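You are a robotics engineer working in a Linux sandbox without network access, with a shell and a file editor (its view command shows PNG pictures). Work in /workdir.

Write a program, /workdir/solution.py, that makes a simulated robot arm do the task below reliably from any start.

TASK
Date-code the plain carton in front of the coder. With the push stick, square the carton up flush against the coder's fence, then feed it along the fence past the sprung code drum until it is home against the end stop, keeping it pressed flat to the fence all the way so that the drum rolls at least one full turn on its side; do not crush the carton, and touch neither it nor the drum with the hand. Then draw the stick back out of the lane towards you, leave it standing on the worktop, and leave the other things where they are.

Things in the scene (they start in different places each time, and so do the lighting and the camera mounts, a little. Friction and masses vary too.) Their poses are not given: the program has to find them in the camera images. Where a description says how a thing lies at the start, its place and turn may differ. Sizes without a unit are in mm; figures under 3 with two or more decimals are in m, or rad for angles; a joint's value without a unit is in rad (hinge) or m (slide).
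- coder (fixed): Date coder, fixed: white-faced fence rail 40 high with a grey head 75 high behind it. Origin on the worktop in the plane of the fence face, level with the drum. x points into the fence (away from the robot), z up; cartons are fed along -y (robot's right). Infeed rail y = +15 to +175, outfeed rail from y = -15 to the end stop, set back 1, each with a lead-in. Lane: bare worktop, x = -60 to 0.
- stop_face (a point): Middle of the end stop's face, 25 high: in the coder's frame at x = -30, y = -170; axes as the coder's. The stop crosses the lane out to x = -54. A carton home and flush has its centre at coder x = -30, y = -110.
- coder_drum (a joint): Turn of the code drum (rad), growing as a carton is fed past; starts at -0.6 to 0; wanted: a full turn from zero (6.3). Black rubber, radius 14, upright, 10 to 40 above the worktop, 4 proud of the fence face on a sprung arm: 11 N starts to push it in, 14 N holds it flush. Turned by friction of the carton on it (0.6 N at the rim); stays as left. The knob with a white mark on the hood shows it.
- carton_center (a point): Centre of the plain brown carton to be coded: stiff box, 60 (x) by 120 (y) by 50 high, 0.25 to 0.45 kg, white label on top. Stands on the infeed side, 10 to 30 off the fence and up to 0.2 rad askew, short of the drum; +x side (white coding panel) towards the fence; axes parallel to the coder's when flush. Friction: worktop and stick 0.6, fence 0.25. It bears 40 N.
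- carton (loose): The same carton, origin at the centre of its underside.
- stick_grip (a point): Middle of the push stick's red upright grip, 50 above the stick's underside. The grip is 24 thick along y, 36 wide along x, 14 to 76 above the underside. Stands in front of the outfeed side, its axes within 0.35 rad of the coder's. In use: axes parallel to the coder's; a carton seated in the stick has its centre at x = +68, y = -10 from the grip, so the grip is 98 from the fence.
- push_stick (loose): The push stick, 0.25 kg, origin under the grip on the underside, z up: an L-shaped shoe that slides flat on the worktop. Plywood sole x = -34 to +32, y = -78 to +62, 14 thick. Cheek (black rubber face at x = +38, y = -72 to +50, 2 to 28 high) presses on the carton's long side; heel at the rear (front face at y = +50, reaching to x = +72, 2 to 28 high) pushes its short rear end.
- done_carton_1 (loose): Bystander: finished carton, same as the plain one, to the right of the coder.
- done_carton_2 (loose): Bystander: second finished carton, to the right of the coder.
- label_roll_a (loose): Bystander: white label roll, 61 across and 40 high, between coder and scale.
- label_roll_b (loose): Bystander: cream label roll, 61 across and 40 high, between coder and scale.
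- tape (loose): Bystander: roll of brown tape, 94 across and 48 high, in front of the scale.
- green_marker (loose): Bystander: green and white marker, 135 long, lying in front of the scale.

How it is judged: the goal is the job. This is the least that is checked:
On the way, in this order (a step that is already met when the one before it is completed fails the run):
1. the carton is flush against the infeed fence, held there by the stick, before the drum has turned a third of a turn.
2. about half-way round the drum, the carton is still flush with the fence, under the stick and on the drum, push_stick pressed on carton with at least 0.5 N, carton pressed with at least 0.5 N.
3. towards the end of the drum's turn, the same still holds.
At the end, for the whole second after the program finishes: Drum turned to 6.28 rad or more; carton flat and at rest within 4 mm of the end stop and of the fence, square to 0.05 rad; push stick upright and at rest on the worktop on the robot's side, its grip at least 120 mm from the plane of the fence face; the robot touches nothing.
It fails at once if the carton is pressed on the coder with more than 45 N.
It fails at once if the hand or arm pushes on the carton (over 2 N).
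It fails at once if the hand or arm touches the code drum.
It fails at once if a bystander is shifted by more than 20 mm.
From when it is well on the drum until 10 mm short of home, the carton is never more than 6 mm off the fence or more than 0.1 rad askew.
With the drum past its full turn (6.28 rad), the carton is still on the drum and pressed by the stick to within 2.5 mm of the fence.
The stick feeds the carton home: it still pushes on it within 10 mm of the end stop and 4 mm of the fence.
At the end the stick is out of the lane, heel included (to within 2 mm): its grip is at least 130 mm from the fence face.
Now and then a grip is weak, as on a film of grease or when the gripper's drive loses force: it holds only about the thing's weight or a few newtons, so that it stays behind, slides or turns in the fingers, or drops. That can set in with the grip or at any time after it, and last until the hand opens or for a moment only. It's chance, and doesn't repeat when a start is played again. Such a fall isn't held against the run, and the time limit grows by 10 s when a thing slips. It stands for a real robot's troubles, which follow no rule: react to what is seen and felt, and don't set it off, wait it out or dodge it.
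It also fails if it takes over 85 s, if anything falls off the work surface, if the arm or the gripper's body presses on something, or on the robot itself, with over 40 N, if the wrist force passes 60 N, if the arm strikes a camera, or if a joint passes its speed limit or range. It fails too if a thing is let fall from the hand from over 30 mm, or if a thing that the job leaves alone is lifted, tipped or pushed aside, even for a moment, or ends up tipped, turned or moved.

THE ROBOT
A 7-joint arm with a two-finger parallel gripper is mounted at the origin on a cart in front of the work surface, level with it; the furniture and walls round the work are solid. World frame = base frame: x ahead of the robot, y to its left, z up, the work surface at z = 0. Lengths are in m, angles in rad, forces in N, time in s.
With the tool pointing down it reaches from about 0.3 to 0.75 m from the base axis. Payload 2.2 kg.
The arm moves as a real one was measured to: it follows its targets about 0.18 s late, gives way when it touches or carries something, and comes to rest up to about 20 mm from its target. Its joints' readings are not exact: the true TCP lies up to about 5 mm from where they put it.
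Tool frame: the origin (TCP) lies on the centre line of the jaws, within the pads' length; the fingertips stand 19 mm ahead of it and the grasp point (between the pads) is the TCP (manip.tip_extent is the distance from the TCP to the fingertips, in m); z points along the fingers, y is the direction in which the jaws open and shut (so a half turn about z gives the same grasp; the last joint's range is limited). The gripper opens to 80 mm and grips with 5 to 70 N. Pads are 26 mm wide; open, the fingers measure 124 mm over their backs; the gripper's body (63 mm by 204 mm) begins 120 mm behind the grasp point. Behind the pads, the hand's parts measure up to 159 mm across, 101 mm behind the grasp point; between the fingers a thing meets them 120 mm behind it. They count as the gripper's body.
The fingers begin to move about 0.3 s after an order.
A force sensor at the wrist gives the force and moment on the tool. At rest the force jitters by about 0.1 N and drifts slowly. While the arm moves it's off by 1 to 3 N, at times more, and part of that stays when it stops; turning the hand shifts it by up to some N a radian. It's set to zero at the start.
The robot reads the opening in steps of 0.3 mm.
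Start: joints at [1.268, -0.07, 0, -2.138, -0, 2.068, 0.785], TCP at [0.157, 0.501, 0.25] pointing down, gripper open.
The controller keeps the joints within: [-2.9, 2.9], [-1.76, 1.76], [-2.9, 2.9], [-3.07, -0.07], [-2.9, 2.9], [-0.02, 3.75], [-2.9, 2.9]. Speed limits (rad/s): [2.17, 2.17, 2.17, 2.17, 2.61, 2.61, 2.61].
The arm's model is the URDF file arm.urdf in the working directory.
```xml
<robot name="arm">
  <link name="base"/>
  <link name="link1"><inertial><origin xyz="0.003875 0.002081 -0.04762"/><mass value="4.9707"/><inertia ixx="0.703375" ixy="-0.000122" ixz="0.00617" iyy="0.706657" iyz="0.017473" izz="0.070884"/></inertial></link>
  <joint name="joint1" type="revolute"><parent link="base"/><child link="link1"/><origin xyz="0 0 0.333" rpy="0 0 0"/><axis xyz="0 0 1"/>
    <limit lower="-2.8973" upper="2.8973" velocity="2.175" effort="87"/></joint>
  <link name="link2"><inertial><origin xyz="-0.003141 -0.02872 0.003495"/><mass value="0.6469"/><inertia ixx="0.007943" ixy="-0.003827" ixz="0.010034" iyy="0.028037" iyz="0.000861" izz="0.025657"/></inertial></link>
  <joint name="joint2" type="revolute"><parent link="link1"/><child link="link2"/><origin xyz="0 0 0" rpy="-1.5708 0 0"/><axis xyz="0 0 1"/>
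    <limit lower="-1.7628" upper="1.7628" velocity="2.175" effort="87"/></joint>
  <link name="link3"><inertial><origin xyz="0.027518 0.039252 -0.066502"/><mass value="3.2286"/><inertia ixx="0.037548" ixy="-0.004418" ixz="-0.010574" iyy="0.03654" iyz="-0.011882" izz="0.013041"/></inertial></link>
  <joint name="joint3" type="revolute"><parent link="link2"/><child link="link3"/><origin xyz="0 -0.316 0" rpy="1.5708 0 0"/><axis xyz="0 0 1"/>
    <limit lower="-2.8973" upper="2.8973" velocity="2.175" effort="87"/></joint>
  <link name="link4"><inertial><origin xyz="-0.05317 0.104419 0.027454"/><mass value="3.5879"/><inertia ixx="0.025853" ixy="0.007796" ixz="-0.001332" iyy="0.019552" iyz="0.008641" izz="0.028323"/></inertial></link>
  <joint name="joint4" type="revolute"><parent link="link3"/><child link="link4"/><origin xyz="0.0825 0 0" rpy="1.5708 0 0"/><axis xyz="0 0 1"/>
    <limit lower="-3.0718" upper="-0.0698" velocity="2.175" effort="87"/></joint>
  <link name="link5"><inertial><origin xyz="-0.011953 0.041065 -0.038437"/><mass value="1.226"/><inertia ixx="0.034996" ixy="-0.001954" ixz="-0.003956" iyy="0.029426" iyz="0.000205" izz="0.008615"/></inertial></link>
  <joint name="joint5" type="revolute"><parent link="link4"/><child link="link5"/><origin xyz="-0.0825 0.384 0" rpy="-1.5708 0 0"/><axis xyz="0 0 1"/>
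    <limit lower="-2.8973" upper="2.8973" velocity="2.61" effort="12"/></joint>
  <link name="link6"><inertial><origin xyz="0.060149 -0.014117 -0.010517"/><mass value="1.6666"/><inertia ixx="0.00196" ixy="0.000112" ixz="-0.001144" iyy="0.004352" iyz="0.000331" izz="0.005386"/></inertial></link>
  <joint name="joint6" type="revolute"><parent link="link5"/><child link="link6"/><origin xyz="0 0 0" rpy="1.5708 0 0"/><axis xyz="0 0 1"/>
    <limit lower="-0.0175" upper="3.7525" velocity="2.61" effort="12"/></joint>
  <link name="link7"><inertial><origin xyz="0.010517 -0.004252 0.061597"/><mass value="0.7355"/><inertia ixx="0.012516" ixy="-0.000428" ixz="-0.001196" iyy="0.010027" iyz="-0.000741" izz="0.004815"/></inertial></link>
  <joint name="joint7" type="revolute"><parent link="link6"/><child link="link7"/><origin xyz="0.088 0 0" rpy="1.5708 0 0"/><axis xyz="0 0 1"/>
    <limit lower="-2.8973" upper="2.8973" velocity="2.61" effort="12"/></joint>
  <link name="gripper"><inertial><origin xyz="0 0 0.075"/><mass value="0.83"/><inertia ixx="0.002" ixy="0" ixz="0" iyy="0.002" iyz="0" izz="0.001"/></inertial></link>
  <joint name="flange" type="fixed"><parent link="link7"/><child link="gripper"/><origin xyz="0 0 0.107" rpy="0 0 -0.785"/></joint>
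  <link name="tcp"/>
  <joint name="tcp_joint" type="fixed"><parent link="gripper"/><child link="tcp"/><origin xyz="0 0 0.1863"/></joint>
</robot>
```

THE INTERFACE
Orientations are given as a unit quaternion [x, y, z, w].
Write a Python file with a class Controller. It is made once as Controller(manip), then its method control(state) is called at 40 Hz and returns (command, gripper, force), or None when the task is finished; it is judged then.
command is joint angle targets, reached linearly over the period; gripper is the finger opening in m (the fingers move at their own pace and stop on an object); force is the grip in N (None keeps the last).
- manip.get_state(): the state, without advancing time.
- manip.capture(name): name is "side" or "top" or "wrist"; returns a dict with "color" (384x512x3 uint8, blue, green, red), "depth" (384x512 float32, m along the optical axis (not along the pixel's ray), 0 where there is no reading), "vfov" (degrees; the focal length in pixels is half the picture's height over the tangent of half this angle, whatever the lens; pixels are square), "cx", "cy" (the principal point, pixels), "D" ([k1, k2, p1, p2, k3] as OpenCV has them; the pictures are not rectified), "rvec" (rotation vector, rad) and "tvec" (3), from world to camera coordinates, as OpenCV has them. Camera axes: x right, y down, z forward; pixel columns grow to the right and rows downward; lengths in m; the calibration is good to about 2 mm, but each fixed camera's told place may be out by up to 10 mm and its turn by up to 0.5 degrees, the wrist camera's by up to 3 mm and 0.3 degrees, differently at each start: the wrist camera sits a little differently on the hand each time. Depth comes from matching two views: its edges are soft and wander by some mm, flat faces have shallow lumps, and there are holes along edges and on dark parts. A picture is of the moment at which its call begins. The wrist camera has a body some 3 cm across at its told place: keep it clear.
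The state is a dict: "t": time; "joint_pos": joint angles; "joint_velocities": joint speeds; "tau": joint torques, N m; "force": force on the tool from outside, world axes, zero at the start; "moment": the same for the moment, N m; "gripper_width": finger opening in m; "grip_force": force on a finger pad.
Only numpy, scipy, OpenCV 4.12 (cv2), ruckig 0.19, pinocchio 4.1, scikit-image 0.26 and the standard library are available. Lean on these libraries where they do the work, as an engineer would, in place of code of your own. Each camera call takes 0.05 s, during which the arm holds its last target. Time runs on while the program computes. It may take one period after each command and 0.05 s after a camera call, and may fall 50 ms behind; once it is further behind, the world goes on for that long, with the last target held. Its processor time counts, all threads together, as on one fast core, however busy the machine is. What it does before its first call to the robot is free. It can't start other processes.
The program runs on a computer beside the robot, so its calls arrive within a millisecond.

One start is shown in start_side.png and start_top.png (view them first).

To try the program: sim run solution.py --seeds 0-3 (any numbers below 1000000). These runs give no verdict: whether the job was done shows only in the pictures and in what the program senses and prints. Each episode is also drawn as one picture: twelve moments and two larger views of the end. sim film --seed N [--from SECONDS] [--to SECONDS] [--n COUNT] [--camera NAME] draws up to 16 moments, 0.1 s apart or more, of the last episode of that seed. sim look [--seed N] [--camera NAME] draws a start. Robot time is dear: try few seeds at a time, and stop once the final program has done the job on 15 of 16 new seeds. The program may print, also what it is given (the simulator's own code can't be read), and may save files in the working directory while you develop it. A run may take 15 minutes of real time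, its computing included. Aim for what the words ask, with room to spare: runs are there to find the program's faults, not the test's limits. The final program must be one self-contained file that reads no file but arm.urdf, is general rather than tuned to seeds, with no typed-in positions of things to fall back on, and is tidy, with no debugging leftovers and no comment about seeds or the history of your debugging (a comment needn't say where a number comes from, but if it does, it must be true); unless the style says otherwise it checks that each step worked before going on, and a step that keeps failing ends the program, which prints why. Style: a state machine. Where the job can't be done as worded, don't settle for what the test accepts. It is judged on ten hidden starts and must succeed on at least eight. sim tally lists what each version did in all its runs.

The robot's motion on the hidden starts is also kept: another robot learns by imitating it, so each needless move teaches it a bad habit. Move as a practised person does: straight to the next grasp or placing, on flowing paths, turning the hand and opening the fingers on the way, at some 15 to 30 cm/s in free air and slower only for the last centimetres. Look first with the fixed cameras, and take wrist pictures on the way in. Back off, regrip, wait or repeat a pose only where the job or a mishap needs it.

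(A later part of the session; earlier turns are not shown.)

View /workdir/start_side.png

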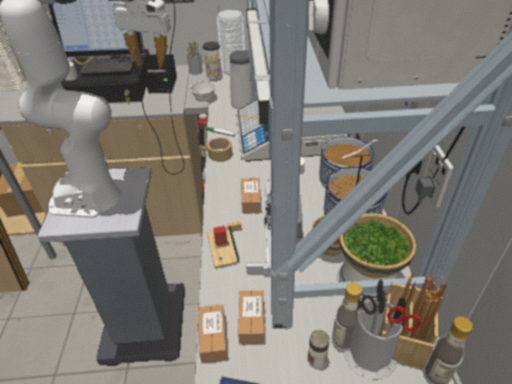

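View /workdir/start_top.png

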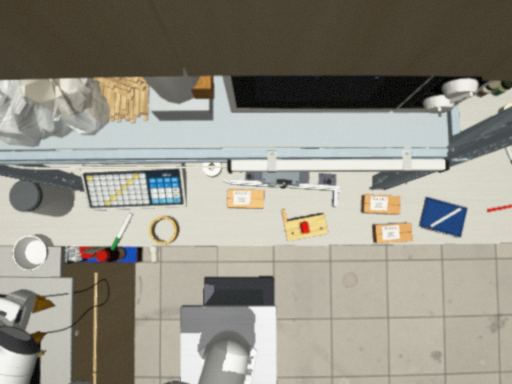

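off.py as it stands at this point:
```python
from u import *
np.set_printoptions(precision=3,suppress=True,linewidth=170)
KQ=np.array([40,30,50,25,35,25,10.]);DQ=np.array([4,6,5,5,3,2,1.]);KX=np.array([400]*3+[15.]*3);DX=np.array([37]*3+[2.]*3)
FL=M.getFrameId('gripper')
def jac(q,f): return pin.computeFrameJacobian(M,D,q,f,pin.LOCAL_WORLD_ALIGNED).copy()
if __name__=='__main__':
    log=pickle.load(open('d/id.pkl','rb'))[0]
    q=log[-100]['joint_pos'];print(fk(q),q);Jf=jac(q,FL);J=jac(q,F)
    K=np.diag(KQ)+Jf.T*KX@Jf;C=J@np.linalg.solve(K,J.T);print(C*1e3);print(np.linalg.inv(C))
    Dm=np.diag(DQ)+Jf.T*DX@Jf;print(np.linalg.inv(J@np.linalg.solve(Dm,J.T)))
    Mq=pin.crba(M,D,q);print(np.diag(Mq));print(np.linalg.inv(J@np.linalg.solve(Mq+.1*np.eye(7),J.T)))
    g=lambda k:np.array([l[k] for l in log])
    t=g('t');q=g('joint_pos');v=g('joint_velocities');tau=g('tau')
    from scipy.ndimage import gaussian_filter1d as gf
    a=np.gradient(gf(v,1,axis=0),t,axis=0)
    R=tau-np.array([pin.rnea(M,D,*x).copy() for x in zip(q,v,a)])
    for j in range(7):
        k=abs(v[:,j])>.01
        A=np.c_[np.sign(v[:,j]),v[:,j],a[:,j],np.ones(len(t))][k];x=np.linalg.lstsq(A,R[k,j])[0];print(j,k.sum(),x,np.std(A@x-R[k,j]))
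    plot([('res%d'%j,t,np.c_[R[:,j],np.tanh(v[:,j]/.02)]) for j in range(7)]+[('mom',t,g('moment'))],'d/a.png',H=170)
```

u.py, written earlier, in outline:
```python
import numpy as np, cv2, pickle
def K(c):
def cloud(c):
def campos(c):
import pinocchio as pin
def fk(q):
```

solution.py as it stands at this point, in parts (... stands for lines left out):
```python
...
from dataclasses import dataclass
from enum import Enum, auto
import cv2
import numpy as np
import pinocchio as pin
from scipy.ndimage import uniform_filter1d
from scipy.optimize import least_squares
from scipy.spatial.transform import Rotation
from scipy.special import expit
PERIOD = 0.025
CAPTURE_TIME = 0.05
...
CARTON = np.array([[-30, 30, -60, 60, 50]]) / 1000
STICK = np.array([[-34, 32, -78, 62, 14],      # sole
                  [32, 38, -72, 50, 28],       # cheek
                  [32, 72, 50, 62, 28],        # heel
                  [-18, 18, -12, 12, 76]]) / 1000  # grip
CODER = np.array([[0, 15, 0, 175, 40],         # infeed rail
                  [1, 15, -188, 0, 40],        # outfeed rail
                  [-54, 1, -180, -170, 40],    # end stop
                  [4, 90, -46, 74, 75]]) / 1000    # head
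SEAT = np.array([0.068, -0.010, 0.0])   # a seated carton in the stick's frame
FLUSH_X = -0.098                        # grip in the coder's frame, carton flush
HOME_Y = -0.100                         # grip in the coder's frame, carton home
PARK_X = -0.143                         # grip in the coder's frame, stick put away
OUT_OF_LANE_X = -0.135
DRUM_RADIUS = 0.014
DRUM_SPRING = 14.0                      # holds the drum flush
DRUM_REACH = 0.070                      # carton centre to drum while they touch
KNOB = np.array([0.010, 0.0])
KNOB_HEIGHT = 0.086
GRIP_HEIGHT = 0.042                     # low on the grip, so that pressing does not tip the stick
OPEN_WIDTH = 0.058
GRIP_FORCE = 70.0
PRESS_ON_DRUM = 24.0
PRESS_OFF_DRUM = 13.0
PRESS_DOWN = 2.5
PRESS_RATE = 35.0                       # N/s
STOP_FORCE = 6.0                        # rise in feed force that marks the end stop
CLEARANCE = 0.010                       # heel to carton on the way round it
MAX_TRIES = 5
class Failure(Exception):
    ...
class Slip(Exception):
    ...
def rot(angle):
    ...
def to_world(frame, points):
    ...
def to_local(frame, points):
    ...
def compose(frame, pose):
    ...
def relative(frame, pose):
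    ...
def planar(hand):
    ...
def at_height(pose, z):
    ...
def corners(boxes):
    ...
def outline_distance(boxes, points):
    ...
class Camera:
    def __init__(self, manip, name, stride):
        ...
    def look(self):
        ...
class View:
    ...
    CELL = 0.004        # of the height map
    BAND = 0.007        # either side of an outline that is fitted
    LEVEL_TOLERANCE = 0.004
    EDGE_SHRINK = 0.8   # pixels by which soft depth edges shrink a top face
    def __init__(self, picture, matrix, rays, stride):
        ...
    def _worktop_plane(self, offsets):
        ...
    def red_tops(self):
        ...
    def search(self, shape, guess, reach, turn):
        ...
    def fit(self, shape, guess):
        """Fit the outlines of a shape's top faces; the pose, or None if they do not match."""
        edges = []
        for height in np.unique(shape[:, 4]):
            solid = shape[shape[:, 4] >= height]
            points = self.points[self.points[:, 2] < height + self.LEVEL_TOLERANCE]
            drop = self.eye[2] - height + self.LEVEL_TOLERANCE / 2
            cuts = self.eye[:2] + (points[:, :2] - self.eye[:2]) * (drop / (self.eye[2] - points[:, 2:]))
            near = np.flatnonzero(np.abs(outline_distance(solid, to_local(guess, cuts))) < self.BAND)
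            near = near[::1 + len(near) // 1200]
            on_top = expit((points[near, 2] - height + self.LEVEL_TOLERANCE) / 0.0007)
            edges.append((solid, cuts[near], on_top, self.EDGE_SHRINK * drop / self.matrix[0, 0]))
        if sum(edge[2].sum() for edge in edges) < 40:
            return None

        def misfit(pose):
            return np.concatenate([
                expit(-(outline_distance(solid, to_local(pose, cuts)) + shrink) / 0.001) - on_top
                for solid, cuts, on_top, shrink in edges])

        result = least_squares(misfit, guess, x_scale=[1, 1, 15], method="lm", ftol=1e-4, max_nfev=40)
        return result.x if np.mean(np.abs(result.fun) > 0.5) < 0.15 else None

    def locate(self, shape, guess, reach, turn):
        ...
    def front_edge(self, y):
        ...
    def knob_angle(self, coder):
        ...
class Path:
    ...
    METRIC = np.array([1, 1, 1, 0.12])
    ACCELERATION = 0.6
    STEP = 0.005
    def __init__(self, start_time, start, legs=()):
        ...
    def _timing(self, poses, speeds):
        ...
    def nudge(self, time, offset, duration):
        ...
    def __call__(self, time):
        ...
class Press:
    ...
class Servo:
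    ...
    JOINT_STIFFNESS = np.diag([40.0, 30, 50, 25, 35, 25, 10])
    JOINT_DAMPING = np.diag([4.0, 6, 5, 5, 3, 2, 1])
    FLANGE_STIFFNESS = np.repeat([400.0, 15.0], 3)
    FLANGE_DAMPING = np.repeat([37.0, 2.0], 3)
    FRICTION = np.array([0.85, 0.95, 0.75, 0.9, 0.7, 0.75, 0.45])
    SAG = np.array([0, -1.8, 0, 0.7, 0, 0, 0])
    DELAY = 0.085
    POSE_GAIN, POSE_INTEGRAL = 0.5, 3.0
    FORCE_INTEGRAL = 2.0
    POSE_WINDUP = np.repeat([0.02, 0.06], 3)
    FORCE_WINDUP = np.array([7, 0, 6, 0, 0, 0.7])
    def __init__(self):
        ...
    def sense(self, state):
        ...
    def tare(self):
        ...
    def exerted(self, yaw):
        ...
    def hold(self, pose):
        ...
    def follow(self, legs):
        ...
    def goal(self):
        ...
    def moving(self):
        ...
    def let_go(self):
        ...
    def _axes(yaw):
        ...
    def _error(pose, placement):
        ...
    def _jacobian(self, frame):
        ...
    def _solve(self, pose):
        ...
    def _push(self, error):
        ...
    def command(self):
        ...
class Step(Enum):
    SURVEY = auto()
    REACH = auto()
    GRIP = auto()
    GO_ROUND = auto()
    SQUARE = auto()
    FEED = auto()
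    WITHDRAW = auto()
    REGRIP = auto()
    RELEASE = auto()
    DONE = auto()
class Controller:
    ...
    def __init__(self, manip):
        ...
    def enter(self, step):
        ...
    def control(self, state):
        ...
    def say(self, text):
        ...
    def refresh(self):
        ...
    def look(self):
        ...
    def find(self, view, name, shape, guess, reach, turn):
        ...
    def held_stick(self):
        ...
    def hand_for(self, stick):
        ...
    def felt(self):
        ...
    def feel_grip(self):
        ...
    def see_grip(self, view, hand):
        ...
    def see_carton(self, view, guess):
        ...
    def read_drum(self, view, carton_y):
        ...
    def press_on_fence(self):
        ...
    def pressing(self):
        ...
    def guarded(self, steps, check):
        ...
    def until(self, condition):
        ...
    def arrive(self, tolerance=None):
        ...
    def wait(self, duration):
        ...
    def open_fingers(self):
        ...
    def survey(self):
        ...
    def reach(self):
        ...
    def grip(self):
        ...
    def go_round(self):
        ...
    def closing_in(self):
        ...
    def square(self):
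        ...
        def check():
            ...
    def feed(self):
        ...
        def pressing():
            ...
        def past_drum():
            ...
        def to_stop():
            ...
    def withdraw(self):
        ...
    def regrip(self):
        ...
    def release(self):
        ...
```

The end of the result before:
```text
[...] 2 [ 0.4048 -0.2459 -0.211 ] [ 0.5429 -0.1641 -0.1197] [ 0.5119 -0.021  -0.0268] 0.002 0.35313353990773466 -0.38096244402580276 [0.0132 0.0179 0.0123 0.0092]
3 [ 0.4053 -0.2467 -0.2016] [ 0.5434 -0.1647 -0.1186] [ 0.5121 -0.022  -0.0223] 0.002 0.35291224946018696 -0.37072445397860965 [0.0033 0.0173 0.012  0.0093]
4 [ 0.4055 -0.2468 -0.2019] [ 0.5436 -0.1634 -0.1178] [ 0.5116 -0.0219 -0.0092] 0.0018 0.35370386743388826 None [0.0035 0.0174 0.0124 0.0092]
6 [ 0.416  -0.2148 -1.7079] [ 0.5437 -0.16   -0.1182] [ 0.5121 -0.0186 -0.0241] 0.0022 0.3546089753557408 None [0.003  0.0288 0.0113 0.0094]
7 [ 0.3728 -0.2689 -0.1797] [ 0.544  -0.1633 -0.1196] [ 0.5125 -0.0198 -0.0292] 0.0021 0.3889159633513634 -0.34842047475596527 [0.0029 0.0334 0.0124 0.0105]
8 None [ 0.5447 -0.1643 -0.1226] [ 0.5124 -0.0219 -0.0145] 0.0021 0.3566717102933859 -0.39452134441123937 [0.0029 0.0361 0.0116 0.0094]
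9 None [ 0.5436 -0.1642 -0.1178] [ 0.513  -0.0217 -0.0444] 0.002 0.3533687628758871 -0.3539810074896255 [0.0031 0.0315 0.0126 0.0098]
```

```bash
cd /workdir; python3 - <<'E'
s=open('solution.py').read()
s=s.replace("""        return result.x if np.mean(np.abs(result.fun) > 0.5) < 0.15 else None
""","""        strayed = np.abs(to_world(result.x, corners(shape)) - to_world(guess, corners(shape))).max()
        return result.x if np.mean(np.abs(result.fun) > 0.5) < 0.15 and strayed < 2 * self.BAND else None
""")
open('solution.py','w').write(s)
E
cat > ts.py <<'E'
from off import *
import solution as S, time
sv=S.Servo();q=np.array([1.268,-.0633,0,-2.138,0,2.068,.785]);v=np.zeros(7);t=0;H=[(-1,q.copy()),(0,q.copy())];L=[]
fr=np.array([.85,.95,.75,.9,.7,.75,.45]);arm=np.array([.17,.3,.1,.12,.05,.04,.04]);cpu=0
for k in range(260):
    t0=time.process_time()
    sv.sense(dict(t=t,joint_pos=q,force=np.zeros(3),moment=np.zeros(3)))
    if k==0: sv.follow([(np.array([.44,.17,.21,.3]),.3,.2),(np.array([.405,-.246,.155,-.2]),.28,.05),(np.array([.405,-.246,.062,-.2]),.16,0),(np.array([.405,-.246,.042,-.2]),.07,0)]);print(sv.path.end_time)
    H.append((t+.025,sv.command()));cpu+=time.process_time()-t0
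    L.append((t,sv._error(sv.path(t),sv.placement),v.copy(),sv.path(t)))
    T=[h[0] for h in H[-8:]];Q=np.array([h[1] for h in H[-8:]])
    for i in range(25):
        c=np.array([np.interp(t-.0625,T,x) for x in Q.T]);Jf=jac(q,FL)
        tau=(np.diag(KQ)+Jf.T*KX@Jf)@(c-q)-(np.diag(DQ)+Jf.T*DX@Jf)@v-fr*np.tanh(v/.01)-sv.SAG
        v=v+1e-3*np.linalg.solve(pin.crba(M,D,q)+np.diag(arm),tau);q=q+v*1e-3;t+=1e-3
t=[l[0] for l in L];E=np.array([l[1] for l in L]);P=np.array([l[3] for l in L]);print(cpu/260)
plot([('e',t,E[:,:3]*1e3),('r',t,E[:,3:]),('v',t,[l[2] for l in L]),('speed',t,np.linalg.norm(np.gradient(P[:,:3],.025,axis=0),axis=1))],'d/a.png',H=160)
print(abs(E).max(0),E[-1])
E
python3 ts.py
cat > mk.sh <<'E'
cp solution.py dbg.py; cat >> dbg.py <<'X'

import pickle,os
_C=Controller
class Controller(_C):
    def __init__(s,m):
        super().__init__(m); s.L=[]; s.I=[]; cap=m.capture
        class W:
            def capture(_,n):
                p=cap(n); s.I.append((s.servo.time,s.step.name,p)); return p
        s.top.manip=s.wrist.manip=W()
    def control(s,st):
        r=super().control(st); sv=s.servo
        if s.coder is not None and r is not None:
            s.L.append(dict(st,cmd=r[0],step=s.step.name,err=sv._axes(s.coder[2]).T@sv._error(sv.path(sv.time),sv.placement),felt=s.felt(),stick=s.held_stick(),hand=sv.hand,
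              want=(sv.press.into_fence or 0,sv.press.moment) if sv.press else (0,0),ft=sv.force_trim.copy(),pt=sv.pose_trim.copy(),hos=s.hand_on_stick.copy(),drum=s.drum_turn,coder=s.coder,carton=s.carton))
        if r is None:
            n='d/r_%d_%d.pkl'%(s.coder[0]*1e4,-s.coder[1]*1e4); pickle.dump((s.L,s.I),open(n,'wb')); print(n)
        return r
X
E
cat > pl.py <<'E'
from u import *
import sys
log,im=pickle.load(open(sys.argv[1],'rb'))
if len(sys.argv)>2: log=[l for l in log if float(sys.argv[2])<=l['t']<=float(sys.argv[3])]
g=lambda k:np.array([l[k] for l in log]);t=g('t');s=g('step')
print([(round(t[i],2),str(s[i])) for i in range(len(t)) if i==0 or s[i]!=s[i-1]],t[-1],'maxdt',np.diff(t).max())
sp=np.linalg.norm(np.gradient(g('hand')[:,:3],t,axis=0),axis=1)
plot([('err mm',t,g('err')[:,:3]*1e3),('rot err',t,g('err')[:,3:]),('felt, want',t,np.c_[g('felt')[:,:3],g('want')[:,0]]),('mom, want',t,np.c_[g('felt')[:,3:],g('want')[:,1]]),('stick x',t,np.clip(g('stick')[:,0]*1e3,-110,-85)),('stick y',t,np.clip(g('stick')[:,1]*1e3,-150,200)),('speed',t,sp),('grip',t,np.c_[g('grip_force'),g('gripper_width')*1e3]),('ftrim',t,g('ft')[:,[0,2,5]]*[1,1,10])],'d/a.png',H=180)
I=[cv2.putText(p['color'].copy(),'%.1f %s'%(a,b),(5,375),0,.7,(255,255,255),2) for a,b,p in im[1:]][:16]
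while len(I)%4:I.append(I[0]*0)
cv2.imwrite('d/b.png',np.vstack([np.hstack(I[i:i+4]) for i in range(0,len(I),4)]))
h=g('hos');print(np.round(h[-1],4),list(dict.fromkeys(None if l['drum'] is None else round(float(l['drum']),2) for l in log)))
E
```

View /workdir/d/a.png

```text
4.395000000000004
0.00019167281153845608
[0.001 0.001 0.001 0.008 0.002 0.002] [ 0.    -0.    -0.    -0.    -0.    -0.001]
```

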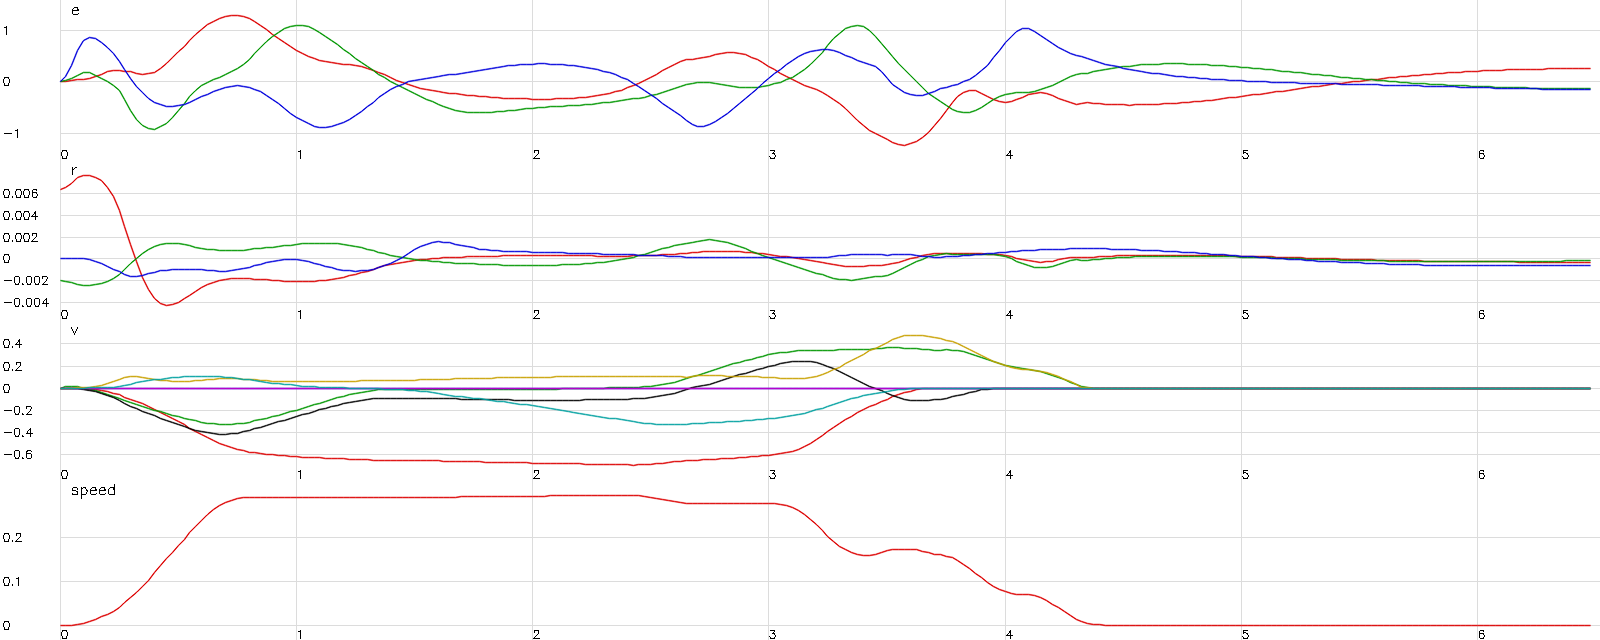

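```bash
cd /workdir; sh mk.sh; sim run dbg.py --seeds 0; python3 pl.py $(ls -t d/r_*|head -1)
```

View /workdir/d/a.png

View /workdir/d/b.png

```text
seed 0: ran (18.62 s, 0.17 s of it while the program computed)
  peaks (forces smoothed over 0.04 s; joint_speed as a share of its limit): {'wrist_N': 27.84, 'joint_speed': 0.31}
  printed:
      8.8 s SQUARE: carton -0.6 mm off the fence, -0.002 rad askew
     14.3 s FEED: carton 3.0 mm short of the end stop
     17.3 s RELEASE: done: drum at 9.79 rad, carton -0.6 mm off the fence, 0.9 mm short of the stop and -0.001 rad askew, grip 148 mm from the fence
    d/r_5433_1634.pkl
seed 0 drawn, picture: /workdir/pics/film_6_0.png
1 run
[(np.float64(0.0), 'REACH'), (np.float64(4.39), 'GRIP'), (np.float64(5.24), 'GO_ROUND'), (np.float64(7.42), 'SQUARE'), (np.float64(8.79), 'FEED'), (np.float64(14.27), 'WITHDRAW'), (np.float64(15.52), 'RELEASE')] 17.2917 maxdt 0.2417
[ 0.0003 -0.     -0.0026] [None, -0.34, 3.67, 6.7, 9.79]
```

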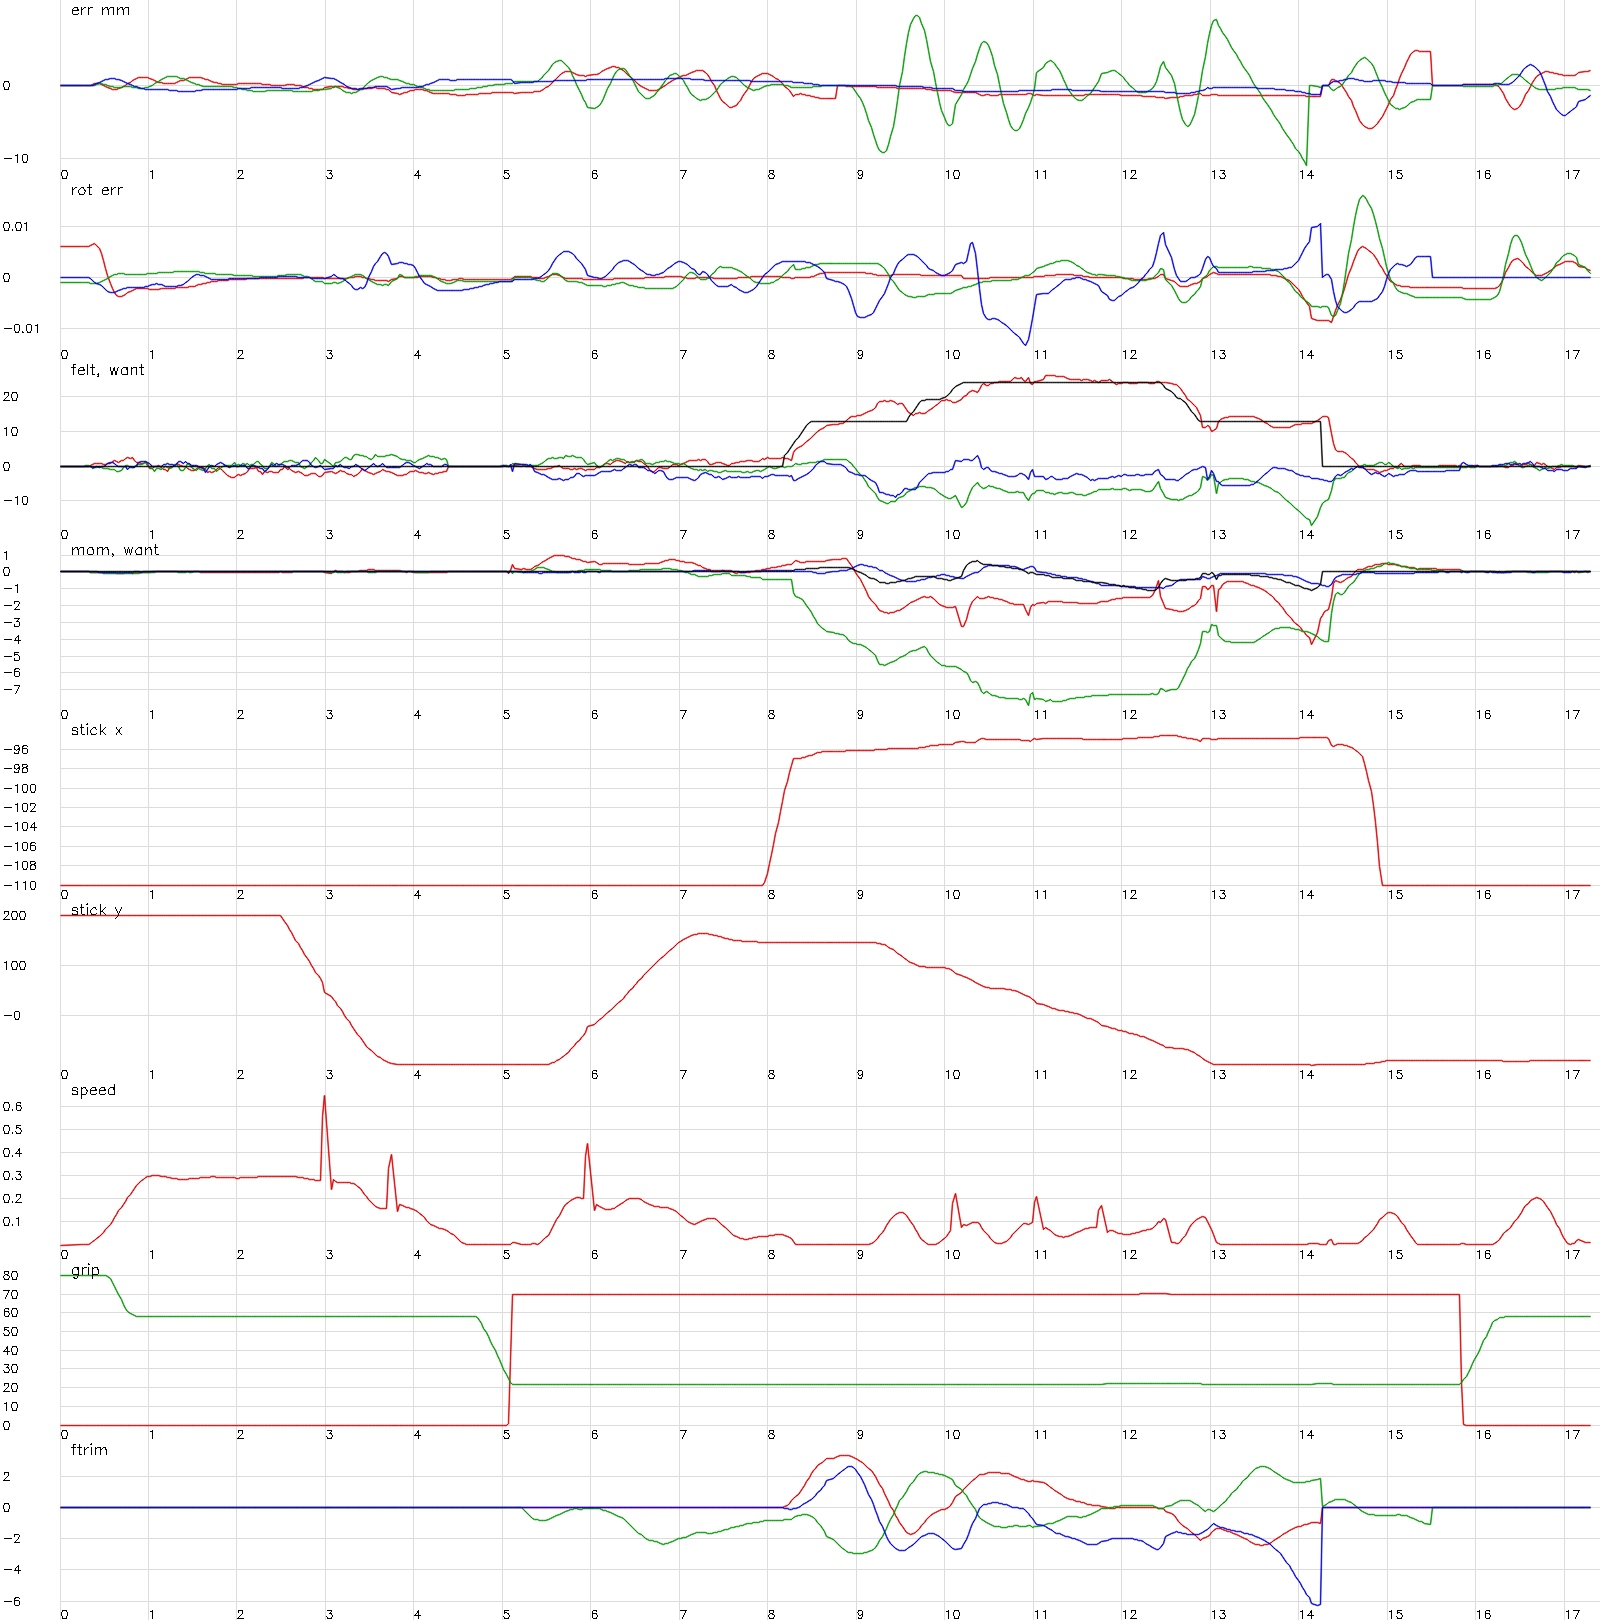

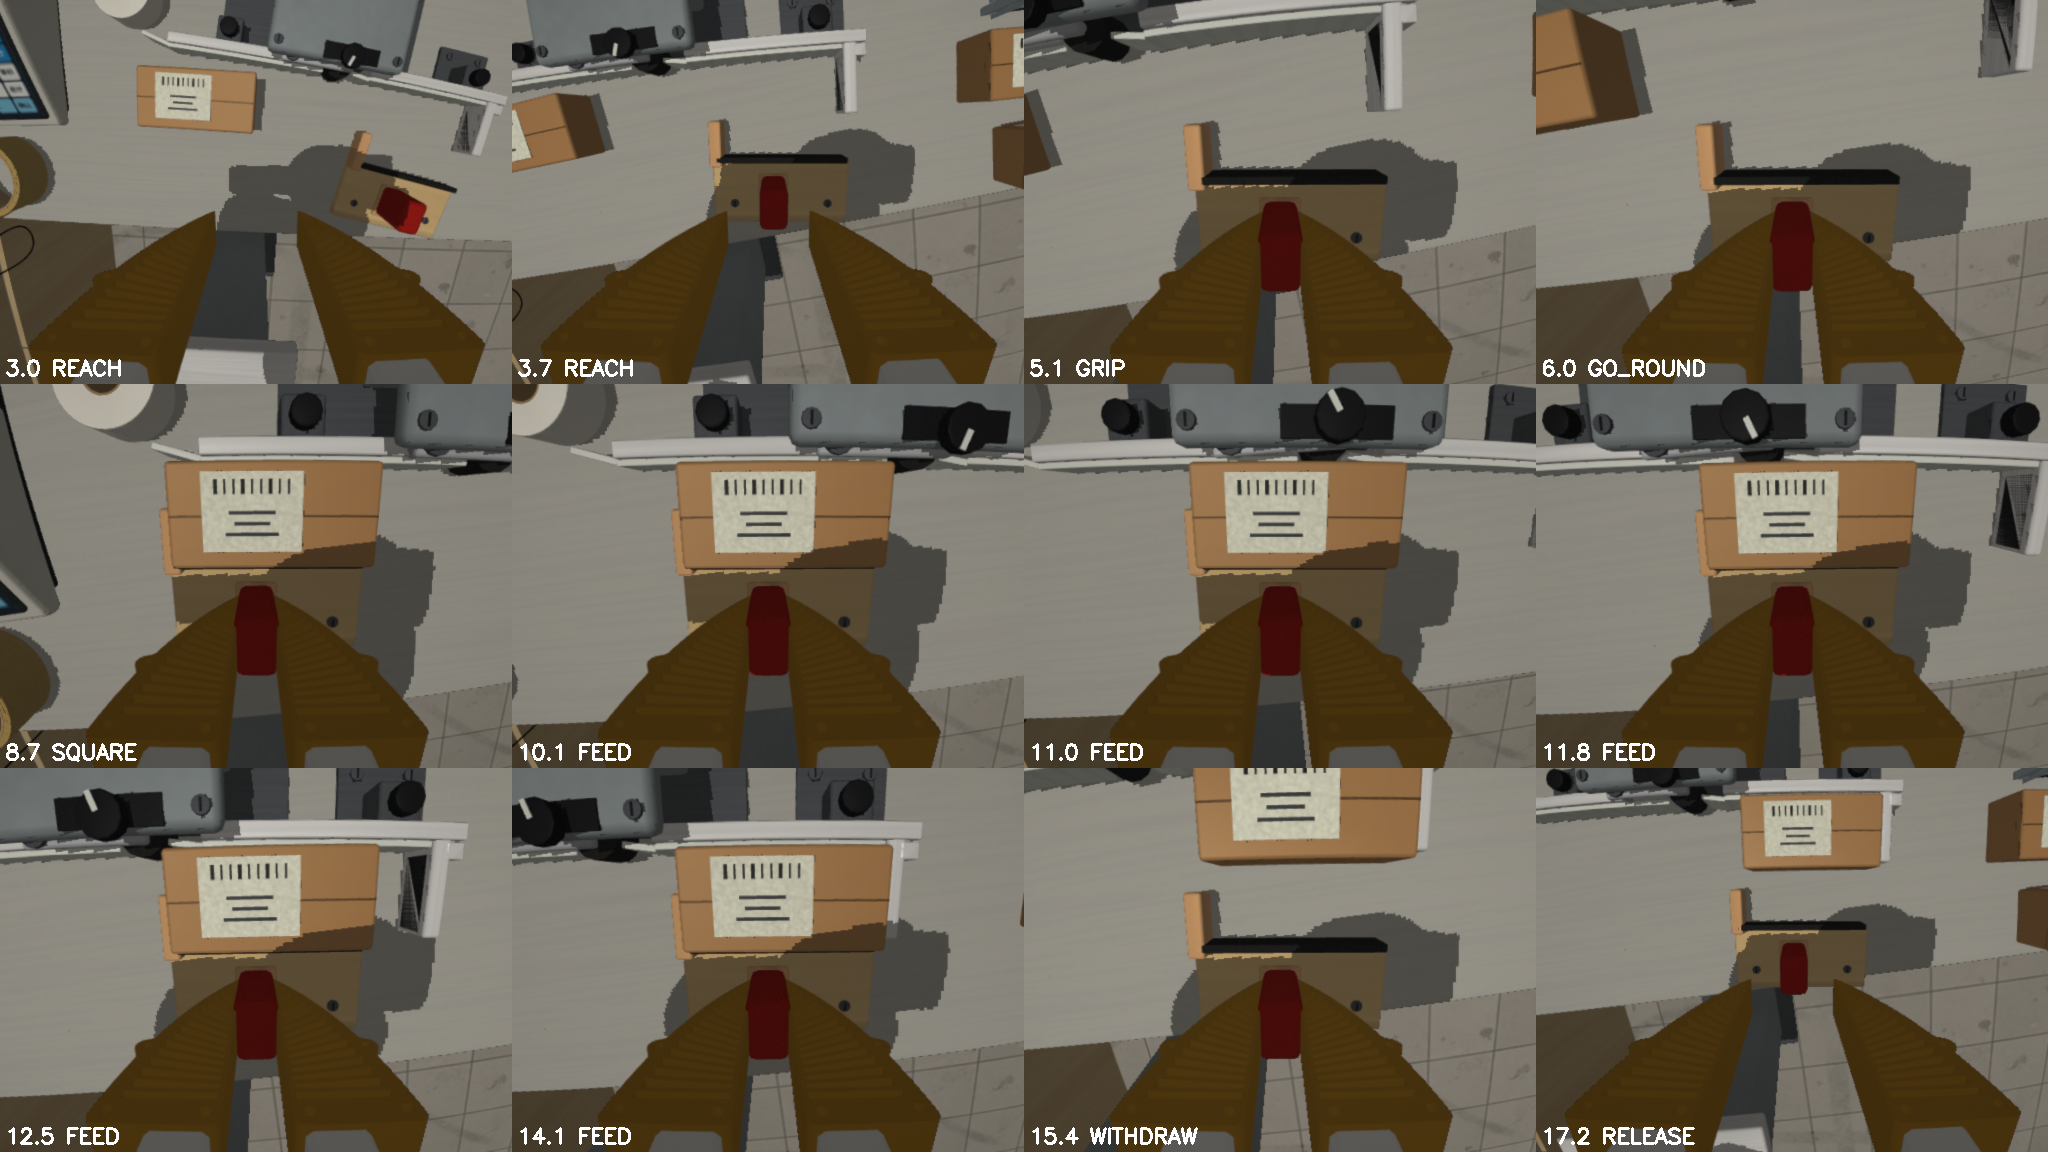

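```bash
cd /workdir; cat > tb.py <<'E'
import pickle,sys,numpy as np
from solution import *
np.set_printoptions(precision=1,suppress=True,linewidth=190)
class Fake:
    def capture(s,n): return s.pic
f=Fake();wr=Camera(f,'wrist',2)
for fn in sys.argv[1:]:
  log,im=pickle.load(open(fn,'rb'));T=np.array([l['t'] for l in log]);C=log[-1]['coder'];print(fn)
  for t,st,p in im[1:]:
    l=log[np.searchsorted(T,t+1e-3)-1];l0=log[np.searchsorted(T,t+1e-3)-2];f.pic=p;v=wr.look()
    r=lambda x,fr=C:None if x is None else relative(fr,x)*1e3
    c=v.fit(CODER,C);s=v.locate(STICK,compose(C,l['stick']) if st!='REACH' else compose(C,[x for x in log if x['step']=='GO_ROUND'][0]['stick']),.03,.1)
    k=v.locate(CARTON,compose(s,SEAT) if st in('SQUARE','FEED') and s is not None else l['carton'],.03,.2)
    print('%5.1f %-8s'%(t,st),'coder',r(c),'stick',r(s),'carton',r(k),'c in s',None if s is None else r(k,s),'floor %.1f'%(v.floor*1e3),v.knob_angle(C))
E
python3 tb.py d/r_5433_1634.pkl
```

```text
d/r_5433_1634.pkl
  3.0 REACH    coder [-0.1  0.  -0.4] stick [-127.3  -97.7  -82.8] carton [-48.  138.8  94.6] c in s [ 59.5 242.2 177.4] floor 2.1 -0.3420228873554313
  3.7 REACH    coder [ 0.2 -0.2  1.3] stick [-127.4  -98.8  -90.2] carton [-47.7 136.7  94.7] c in s [ 58.1 241.7 184.9] floor 2.0 -0.32202749555293775
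  5.1 GRIP     coder [-0.2  2.1 12.3] stick [-126.5  -99.3  -86.6] carton None c in s None floor 1.8 None
  6.0 GO_ROUND coder [0.4 2.9 0.8] stick [-153.   -31.3  -31.8] carton [-48.3 138.   95.4] c in s [ 99.3 172.5 127.2] floor 1.5 None
  8.7 SQUARE   coder [0.6 3.3 4.8] stick None carton [-29.5 135.6   4.8] c in s None floor 2.5 None
 10.1 FEED     coder [0.9 2.8 3.9] stick None carton None c in s None floor 2.7 -0.33803521512021945
 11.0 FEED     coder [1.4 0.1 4.9] stick None carton None c in s None floor 2.9 -2.6122217452832186
 11.8 FEED     coder [1.4 0.8 1.4] stick None carton None c in s None floor 2.9 0.4200834851215882
 12.5 FEED     coder [ 1.4 -0.8  0.8] stick None carton None c in s None floor 2.8 -2.773660815482555
 14.1 FEED     coder [ 1.  -1.7  1.6] stick None carton None c in s None floor 2.6 -2.7528881295658736
 15.4 WITHDRAW coder [0.4 1.7 4.1] stick [-147.8  -91.2  -14. ] carton [ -28.6 -108.5    5.8] c in s [119.5 -15.6  19.7] floor 1.6 None
 17.2 RELEASE  coder [-0.2  0.   1.4] stick [-148.3  -91.6  -15. ] carton [ -29.4 -109.1    0.6] c in s [119.2 -15.7  15.6] floor 2.0 None
```

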